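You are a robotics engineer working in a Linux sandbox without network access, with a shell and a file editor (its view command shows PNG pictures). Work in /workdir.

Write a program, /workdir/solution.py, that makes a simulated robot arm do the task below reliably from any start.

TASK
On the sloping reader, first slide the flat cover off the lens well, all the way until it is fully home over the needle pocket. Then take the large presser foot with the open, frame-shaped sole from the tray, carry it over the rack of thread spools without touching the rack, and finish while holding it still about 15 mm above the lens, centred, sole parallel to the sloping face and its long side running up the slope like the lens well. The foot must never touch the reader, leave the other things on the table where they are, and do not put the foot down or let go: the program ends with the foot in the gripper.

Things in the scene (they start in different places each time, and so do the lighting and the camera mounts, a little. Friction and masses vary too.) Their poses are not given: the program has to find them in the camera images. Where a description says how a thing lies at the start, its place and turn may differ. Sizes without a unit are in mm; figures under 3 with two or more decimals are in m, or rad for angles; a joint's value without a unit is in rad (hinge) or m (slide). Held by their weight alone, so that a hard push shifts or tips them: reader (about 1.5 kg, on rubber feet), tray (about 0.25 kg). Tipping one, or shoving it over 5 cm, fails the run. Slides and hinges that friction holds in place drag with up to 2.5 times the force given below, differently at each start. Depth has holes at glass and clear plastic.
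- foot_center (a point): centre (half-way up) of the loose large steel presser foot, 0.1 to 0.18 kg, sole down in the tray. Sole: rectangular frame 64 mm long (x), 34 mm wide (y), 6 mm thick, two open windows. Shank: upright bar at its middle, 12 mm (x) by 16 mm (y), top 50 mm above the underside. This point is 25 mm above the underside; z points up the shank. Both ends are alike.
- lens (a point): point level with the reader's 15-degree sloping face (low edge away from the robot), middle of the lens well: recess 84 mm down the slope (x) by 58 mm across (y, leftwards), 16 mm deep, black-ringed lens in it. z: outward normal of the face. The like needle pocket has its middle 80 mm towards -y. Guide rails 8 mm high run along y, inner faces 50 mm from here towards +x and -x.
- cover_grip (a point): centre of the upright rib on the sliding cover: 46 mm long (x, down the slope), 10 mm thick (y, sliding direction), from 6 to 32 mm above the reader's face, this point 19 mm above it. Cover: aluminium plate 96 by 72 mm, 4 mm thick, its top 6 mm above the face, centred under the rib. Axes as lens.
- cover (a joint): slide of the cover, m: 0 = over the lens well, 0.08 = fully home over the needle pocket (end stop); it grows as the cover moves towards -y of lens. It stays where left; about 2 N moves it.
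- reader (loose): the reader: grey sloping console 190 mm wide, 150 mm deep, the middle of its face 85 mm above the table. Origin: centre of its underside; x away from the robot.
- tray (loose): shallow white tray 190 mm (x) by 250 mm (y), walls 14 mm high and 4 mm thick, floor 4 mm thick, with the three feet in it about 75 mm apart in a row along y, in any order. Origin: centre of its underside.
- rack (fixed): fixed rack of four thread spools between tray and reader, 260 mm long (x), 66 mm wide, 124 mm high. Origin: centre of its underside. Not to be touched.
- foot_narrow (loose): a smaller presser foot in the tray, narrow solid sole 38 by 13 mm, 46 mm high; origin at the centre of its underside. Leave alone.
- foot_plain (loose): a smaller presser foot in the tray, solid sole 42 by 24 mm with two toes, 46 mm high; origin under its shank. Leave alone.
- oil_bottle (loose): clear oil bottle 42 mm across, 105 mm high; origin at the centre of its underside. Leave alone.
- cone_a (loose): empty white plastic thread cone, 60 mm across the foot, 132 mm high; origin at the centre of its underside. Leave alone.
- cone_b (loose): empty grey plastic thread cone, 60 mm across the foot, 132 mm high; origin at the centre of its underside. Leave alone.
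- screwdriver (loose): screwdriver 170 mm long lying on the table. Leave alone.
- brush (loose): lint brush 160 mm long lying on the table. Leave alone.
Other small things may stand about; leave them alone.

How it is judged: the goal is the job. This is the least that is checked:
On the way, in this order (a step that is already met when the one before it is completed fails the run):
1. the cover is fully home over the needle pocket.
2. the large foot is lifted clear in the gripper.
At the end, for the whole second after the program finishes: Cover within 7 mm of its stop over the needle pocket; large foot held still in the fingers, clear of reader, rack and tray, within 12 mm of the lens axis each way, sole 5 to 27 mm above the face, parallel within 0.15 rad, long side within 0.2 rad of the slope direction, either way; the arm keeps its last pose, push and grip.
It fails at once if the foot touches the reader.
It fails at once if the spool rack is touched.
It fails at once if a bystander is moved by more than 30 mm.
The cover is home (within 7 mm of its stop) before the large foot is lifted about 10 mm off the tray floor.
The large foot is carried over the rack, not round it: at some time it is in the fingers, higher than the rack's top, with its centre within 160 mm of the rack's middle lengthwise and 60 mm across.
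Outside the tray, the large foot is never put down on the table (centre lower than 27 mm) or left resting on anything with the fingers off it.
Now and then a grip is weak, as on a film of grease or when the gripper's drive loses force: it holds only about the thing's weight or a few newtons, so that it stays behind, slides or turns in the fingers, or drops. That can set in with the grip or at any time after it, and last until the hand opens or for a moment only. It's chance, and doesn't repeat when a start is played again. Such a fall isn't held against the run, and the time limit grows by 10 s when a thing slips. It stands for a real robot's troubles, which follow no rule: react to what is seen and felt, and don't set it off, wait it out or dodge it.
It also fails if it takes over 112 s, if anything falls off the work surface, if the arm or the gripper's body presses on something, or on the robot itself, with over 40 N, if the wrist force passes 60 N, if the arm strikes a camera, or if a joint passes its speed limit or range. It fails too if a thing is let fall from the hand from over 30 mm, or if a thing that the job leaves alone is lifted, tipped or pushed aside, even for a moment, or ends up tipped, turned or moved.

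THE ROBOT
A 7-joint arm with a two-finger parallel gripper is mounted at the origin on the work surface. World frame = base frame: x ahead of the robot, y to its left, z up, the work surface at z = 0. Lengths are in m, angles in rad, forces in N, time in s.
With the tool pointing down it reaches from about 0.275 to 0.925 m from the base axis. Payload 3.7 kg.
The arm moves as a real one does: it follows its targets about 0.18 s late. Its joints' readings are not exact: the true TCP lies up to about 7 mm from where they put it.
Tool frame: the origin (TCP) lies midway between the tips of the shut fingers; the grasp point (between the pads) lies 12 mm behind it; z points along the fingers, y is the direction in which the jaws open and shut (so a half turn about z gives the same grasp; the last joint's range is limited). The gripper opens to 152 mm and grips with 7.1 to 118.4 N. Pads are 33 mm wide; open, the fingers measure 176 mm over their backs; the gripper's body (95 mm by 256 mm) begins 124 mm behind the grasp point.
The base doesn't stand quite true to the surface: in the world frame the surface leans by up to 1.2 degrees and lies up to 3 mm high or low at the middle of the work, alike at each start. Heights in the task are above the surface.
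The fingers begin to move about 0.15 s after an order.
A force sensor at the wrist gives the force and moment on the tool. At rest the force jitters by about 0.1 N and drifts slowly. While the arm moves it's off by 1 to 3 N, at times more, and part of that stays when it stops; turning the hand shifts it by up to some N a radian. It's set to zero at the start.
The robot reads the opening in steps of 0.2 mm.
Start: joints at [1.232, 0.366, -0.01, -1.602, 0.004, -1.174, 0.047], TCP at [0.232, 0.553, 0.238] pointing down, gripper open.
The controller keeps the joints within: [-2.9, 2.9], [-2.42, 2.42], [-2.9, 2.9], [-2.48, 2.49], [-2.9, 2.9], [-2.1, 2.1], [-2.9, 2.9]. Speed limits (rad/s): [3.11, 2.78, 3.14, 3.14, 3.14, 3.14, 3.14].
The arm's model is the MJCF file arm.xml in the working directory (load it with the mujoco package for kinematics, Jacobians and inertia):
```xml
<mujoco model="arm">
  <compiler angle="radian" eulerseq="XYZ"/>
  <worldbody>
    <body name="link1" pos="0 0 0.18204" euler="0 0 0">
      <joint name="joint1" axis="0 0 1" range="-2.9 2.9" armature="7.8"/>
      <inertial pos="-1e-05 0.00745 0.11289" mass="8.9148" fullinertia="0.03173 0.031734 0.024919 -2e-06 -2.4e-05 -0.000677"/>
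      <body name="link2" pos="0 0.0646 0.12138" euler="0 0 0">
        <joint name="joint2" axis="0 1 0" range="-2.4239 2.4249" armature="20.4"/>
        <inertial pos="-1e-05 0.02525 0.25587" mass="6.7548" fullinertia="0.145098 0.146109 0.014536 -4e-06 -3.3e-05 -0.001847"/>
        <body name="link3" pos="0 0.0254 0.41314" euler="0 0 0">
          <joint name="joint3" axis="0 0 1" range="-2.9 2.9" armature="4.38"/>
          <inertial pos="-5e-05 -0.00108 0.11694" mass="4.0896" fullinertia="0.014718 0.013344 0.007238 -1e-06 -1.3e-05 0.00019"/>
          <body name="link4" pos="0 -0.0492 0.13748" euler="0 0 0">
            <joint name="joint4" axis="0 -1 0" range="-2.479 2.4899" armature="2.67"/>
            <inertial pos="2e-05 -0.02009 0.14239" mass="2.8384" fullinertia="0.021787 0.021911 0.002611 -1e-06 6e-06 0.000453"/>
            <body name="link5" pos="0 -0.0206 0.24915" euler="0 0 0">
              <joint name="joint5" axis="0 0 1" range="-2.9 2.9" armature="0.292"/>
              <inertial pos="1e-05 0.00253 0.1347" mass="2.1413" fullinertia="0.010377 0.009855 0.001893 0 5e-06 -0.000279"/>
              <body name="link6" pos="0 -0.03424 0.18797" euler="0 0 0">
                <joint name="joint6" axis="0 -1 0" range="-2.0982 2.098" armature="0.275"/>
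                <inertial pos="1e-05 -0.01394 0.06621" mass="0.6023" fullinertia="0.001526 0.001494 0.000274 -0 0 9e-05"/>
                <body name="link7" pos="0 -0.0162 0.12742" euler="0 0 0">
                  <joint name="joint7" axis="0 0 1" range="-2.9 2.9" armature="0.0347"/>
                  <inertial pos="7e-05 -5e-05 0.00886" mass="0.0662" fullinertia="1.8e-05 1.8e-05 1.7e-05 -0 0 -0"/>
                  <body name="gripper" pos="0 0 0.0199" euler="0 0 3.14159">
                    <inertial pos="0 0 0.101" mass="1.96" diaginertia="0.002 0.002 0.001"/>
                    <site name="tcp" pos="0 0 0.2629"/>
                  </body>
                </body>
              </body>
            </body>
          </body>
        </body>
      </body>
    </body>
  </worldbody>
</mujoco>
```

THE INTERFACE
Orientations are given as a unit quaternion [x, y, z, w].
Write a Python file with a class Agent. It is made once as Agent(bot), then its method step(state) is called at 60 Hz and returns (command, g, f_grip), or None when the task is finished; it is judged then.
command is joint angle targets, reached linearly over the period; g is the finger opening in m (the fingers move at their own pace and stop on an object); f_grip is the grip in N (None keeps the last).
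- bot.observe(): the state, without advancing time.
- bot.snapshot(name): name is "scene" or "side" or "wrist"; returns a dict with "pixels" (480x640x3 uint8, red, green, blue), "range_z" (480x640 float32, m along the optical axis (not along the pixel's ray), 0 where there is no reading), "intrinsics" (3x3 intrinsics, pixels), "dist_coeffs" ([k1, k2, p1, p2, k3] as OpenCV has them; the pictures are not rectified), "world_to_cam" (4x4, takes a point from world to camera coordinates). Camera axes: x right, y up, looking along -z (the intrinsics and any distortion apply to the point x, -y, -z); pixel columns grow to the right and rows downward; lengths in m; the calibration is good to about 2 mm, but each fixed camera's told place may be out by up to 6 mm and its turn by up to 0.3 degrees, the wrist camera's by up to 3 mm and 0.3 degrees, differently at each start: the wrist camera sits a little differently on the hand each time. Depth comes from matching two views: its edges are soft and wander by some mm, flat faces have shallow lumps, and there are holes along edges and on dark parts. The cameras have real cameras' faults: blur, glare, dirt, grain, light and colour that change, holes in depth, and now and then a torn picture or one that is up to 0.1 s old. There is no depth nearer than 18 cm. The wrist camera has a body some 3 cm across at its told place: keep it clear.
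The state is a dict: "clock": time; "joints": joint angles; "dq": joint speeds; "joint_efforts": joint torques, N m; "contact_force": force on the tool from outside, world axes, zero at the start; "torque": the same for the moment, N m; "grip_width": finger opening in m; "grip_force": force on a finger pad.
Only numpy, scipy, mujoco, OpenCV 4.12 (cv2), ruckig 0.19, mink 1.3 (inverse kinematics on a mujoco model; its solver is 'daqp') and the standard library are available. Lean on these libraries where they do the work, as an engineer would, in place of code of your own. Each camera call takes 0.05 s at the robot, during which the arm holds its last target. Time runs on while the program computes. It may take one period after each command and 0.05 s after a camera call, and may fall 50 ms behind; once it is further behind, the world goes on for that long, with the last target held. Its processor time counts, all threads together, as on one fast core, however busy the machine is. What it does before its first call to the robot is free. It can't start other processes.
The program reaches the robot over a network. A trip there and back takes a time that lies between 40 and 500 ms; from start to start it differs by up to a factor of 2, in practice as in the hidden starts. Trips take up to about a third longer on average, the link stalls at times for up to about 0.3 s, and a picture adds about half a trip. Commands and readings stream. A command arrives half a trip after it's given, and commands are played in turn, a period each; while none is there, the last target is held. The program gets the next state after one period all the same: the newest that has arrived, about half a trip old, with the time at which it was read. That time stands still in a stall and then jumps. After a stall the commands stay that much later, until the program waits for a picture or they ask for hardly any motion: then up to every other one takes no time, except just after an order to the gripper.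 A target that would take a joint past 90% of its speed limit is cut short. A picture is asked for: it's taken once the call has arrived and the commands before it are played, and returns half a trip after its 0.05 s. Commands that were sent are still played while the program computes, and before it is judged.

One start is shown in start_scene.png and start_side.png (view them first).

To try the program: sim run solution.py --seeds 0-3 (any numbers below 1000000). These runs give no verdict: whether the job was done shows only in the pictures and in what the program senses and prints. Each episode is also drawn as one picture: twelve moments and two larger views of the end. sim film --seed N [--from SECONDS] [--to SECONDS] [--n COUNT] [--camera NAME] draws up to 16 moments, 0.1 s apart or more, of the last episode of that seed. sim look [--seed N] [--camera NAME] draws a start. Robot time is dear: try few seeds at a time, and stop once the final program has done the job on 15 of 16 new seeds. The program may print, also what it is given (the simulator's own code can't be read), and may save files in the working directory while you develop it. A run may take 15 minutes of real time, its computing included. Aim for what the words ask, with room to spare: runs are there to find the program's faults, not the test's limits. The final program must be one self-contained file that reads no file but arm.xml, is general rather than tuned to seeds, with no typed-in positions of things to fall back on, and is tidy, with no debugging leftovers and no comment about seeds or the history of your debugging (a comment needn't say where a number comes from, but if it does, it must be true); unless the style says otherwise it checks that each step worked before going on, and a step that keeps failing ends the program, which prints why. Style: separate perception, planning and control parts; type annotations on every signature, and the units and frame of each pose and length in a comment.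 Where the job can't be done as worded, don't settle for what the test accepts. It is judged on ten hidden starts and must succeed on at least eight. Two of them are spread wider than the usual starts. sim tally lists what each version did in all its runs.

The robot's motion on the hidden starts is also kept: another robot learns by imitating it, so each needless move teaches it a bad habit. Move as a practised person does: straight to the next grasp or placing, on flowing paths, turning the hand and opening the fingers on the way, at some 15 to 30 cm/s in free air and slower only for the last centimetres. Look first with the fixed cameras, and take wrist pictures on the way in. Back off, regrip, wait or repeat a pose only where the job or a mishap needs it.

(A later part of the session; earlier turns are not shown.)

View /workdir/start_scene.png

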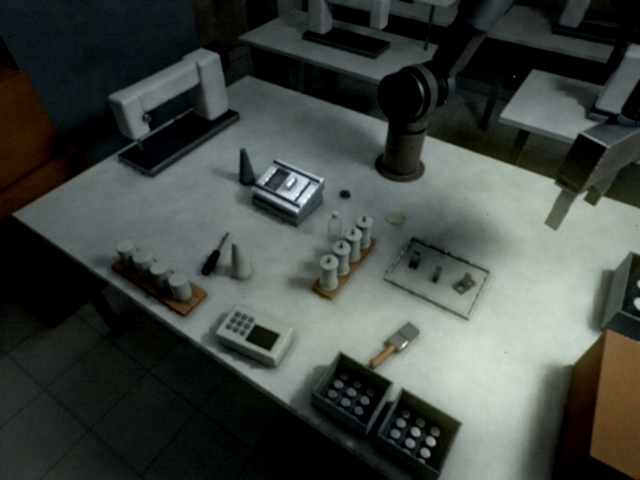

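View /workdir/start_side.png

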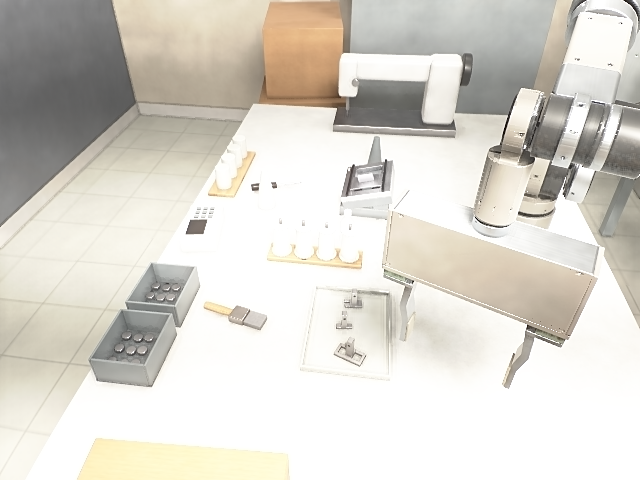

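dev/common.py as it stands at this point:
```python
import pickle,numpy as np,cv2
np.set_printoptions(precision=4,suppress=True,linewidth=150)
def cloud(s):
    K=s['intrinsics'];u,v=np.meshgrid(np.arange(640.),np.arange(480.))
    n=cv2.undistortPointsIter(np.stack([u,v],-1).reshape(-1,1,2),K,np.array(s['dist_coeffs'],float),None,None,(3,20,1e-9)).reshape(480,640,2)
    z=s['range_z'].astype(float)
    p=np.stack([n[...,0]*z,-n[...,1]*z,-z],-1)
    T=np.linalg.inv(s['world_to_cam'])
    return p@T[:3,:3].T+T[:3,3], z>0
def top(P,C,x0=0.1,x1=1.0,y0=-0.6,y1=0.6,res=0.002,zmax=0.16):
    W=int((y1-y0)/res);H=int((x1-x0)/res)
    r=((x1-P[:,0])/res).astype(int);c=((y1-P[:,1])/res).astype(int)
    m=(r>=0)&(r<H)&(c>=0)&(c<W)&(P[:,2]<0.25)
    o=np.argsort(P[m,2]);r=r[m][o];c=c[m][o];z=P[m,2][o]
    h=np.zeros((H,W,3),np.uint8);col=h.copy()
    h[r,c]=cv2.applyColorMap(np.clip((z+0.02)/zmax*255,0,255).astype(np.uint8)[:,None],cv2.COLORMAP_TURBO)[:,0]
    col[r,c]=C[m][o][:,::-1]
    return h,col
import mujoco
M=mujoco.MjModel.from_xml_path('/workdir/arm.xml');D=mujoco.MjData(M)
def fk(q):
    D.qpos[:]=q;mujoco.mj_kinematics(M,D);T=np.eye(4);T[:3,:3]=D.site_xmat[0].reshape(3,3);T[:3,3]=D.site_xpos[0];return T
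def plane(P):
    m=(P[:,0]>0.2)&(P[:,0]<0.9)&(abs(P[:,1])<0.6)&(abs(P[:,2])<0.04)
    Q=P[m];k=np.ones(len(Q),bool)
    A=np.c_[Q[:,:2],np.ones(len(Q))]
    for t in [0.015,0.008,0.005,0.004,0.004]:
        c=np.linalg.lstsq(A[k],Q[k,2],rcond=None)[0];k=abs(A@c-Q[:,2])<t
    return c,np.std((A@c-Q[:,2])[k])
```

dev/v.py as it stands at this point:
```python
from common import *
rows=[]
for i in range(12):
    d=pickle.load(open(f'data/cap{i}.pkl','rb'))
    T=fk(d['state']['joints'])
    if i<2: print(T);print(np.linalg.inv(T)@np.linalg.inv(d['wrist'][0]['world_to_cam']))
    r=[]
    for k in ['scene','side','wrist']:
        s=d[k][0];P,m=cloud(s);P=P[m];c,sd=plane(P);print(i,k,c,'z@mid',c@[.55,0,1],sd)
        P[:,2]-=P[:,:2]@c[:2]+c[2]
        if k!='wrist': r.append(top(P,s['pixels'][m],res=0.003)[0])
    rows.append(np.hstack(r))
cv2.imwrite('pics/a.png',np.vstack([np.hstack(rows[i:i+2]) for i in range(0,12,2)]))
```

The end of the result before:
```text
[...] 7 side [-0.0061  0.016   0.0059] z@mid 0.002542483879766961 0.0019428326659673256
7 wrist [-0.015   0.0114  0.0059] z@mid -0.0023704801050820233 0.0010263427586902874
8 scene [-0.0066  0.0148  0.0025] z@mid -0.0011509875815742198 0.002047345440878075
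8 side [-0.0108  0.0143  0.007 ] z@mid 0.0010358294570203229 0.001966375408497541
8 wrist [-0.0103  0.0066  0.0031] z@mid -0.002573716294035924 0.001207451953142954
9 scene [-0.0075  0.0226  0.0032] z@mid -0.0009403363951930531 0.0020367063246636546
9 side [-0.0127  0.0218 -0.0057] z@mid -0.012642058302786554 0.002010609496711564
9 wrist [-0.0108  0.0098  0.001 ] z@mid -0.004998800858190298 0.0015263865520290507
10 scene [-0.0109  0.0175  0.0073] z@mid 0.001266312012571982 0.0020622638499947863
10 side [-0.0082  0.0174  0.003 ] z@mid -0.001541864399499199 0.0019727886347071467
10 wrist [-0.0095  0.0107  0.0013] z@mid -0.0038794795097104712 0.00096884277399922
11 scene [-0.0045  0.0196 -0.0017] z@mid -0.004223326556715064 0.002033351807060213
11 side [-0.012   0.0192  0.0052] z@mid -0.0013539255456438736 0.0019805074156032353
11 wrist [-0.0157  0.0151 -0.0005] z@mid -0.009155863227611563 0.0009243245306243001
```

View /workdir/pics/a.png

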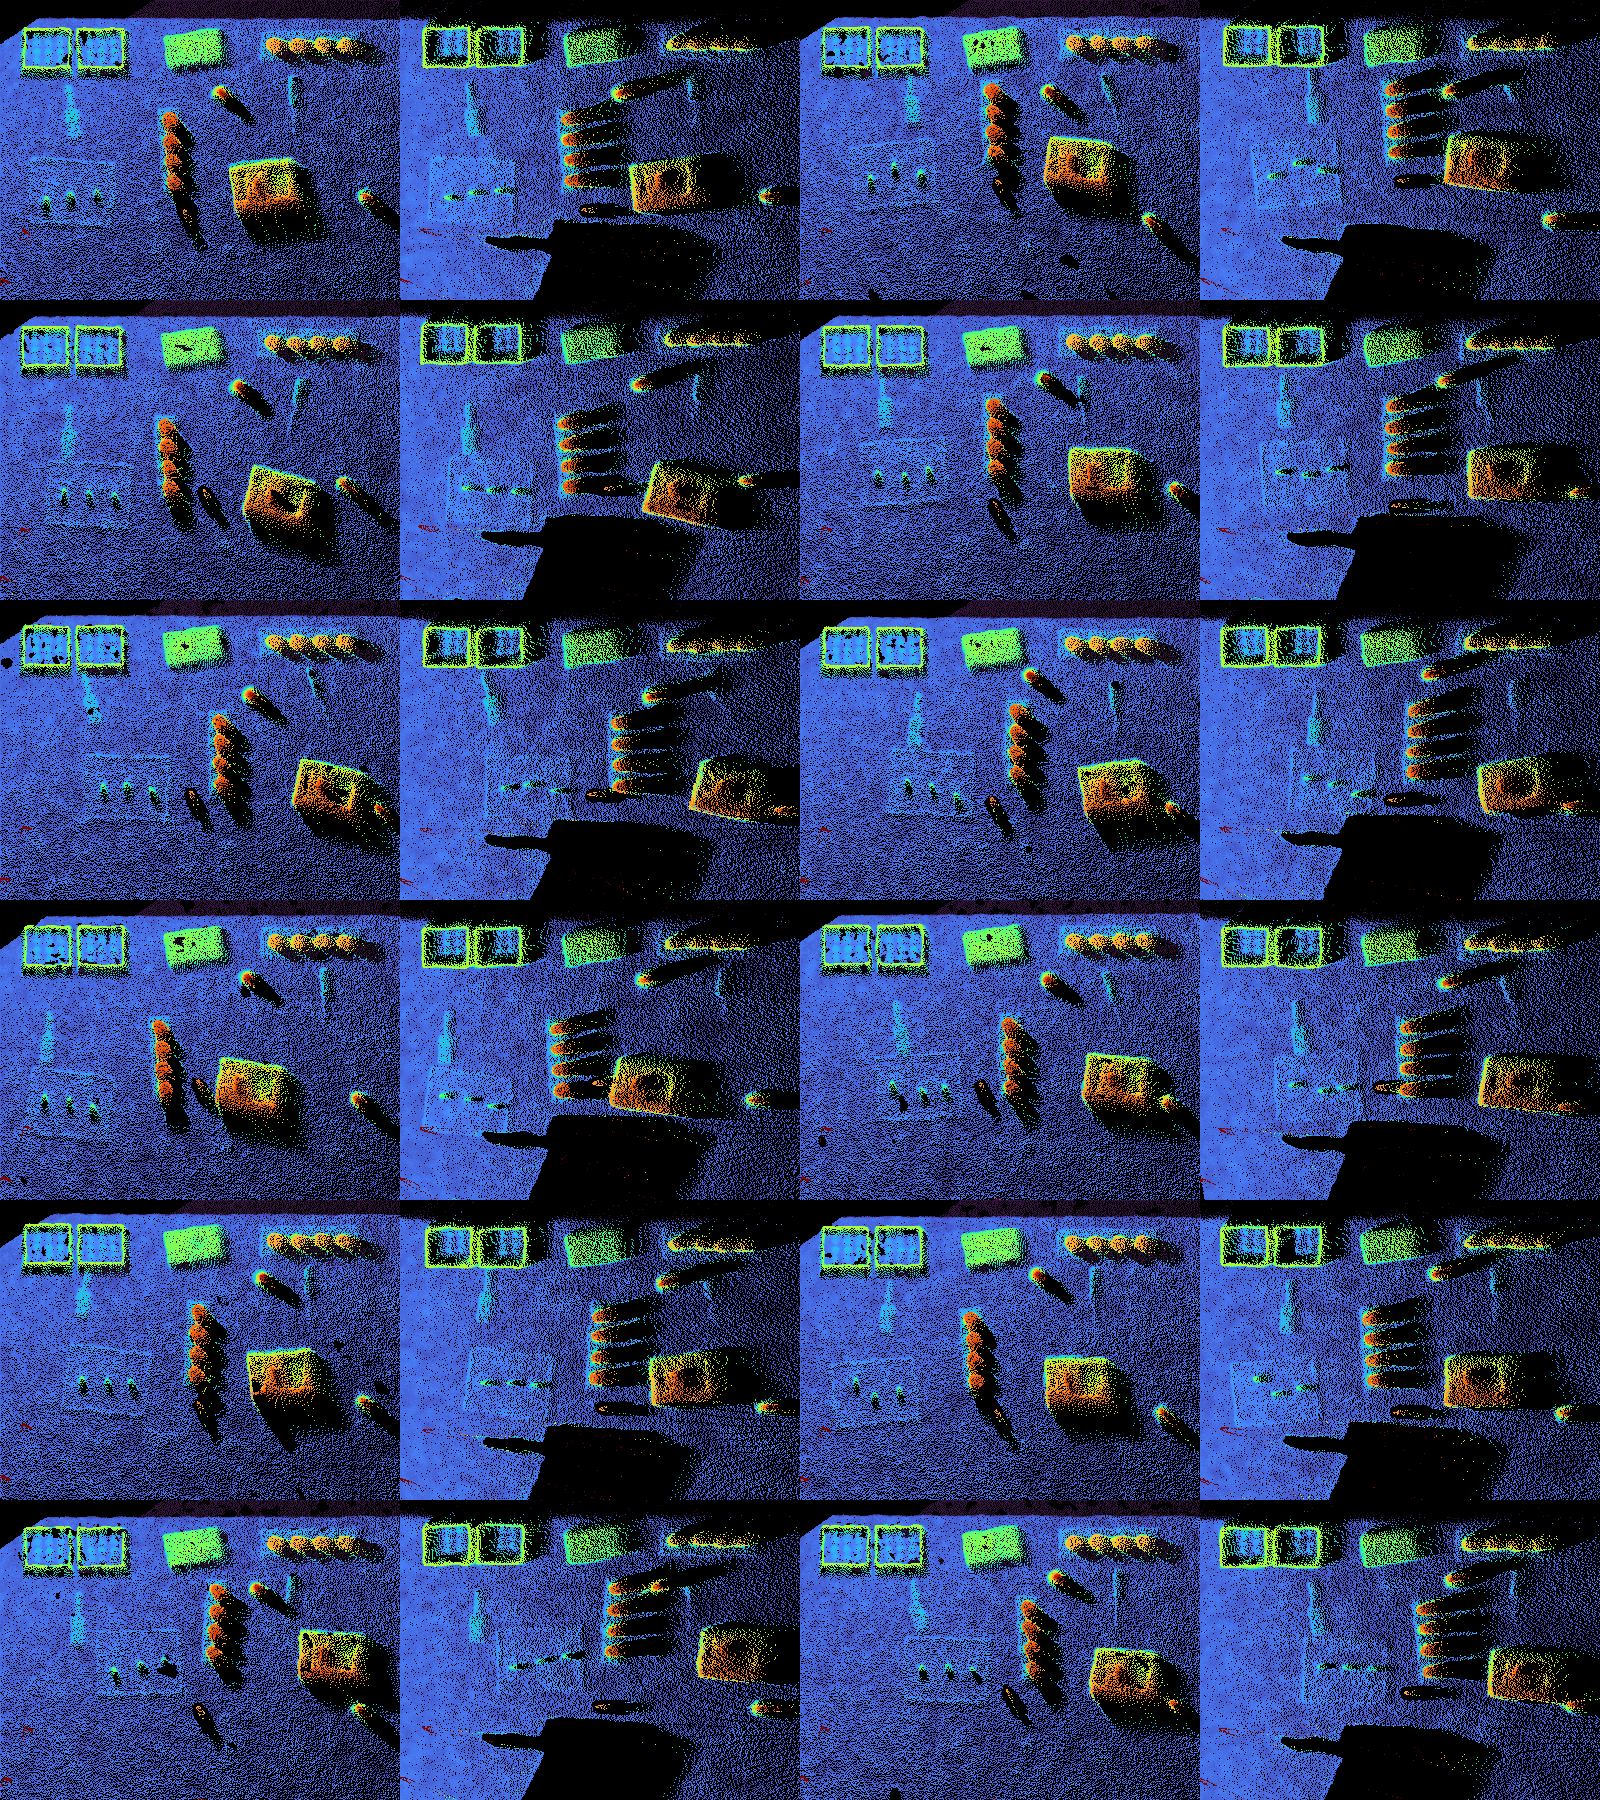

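```bash
cd /workdir; cat > dev/v.py <<'E'
from common import *
# orthophotos of the tray region, plus finger shape
rows=[]
def ortho(s,c,x0,y0,half,res,h):
    n=int(2*half/res);g=half-(np.arange(n)+.5)*res
    X,Y=np.meshgrid(x0+g,y0+g,indexing='ij');Z=c[0]*X+c[1]*Y+c[2]+h
    P=np.stack([X,Y,Z],-1).reshape(-1,3)@s['world_to_cam'][:3,:3].T+s['world_to_cam'][:3,3]
    uv=cv2.projectPoints(P*[1,-1,-1],np.zeros(3),np.zeros(3),s['intrinsics'],np.array(s['dist_coeffs'],float))[0].reshape(n,n,2).astype(np.float32)
    return cv2.remap(s['pixels'][:,:,::-1],uv,None,cv2.INTER_CUBIC)
for i in range(12):
    d=pickle.load(open(f'data/cap{i}.pkl','rb'))
    r=[]
    for k in ['scene','side']:
        s=d[k][0];P,m=cloud(s);P=P[m];c,sd=plane(P)
        r.append(ortho(s,c,0.45,0.32,0.2,0.00125,0.01))
    rows.append(np.hstack(r))
cv2.imwrite('pics/a.png',np.vstack([np.hstack(rows[i:i+3]) for i in range(0,12,3)]))
d=pickle.load(open(f'data/cap0.pkl','rb'))
T=np.linalg.inv(fk(d['state']['joints']))
img=np.zeros((900,1600,3),np.uint8)
for k,col in [('scene',(255,0,0)),('side',(0,255,0)),('wrist',(0,0,255))]:
    P,m=cloud(d[k][0]);Q=P[m]@T[:3,:3].T+T[:3,3]
    Q=Q[(abs(Q[:,0])<0.09)&(abs(Q[:,1])<0.16)&(Q[:,2]<0.03)&(Q[:,2]>-0.26)]
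    img[(Q[:,2]*3000+800).astype(int),(Q[:,1]*3000+500).astype(int)]=col
    img[(Q[:,2]*3000+800).astype(int),(Q[:,0]*3000+1300).astype(int)]=col
for v in range(-16,17,2):
    cv2.line(img,(500+v*30,0),(500+v*30,900),(60,60,60));cv2.putText(img,str(v*10),(490+v*30,890),0,.4,(255,255,255))
for v in range(-26,3,2):
    cv2.line(img,(0,800+v*30),(1600,800+v*30),(60,60,60));cv2.putText(img,str(v*10),(1000,800+v*30),0,.4,(255,255,255))
cv2.line(img,(1300,0),(1300,900),(60,60,60))
cv2.imwrite('pics/b.png',img)
E
python dev/v.py
```

View /workdir/pics/a.png

View /workdir/pics/b.png

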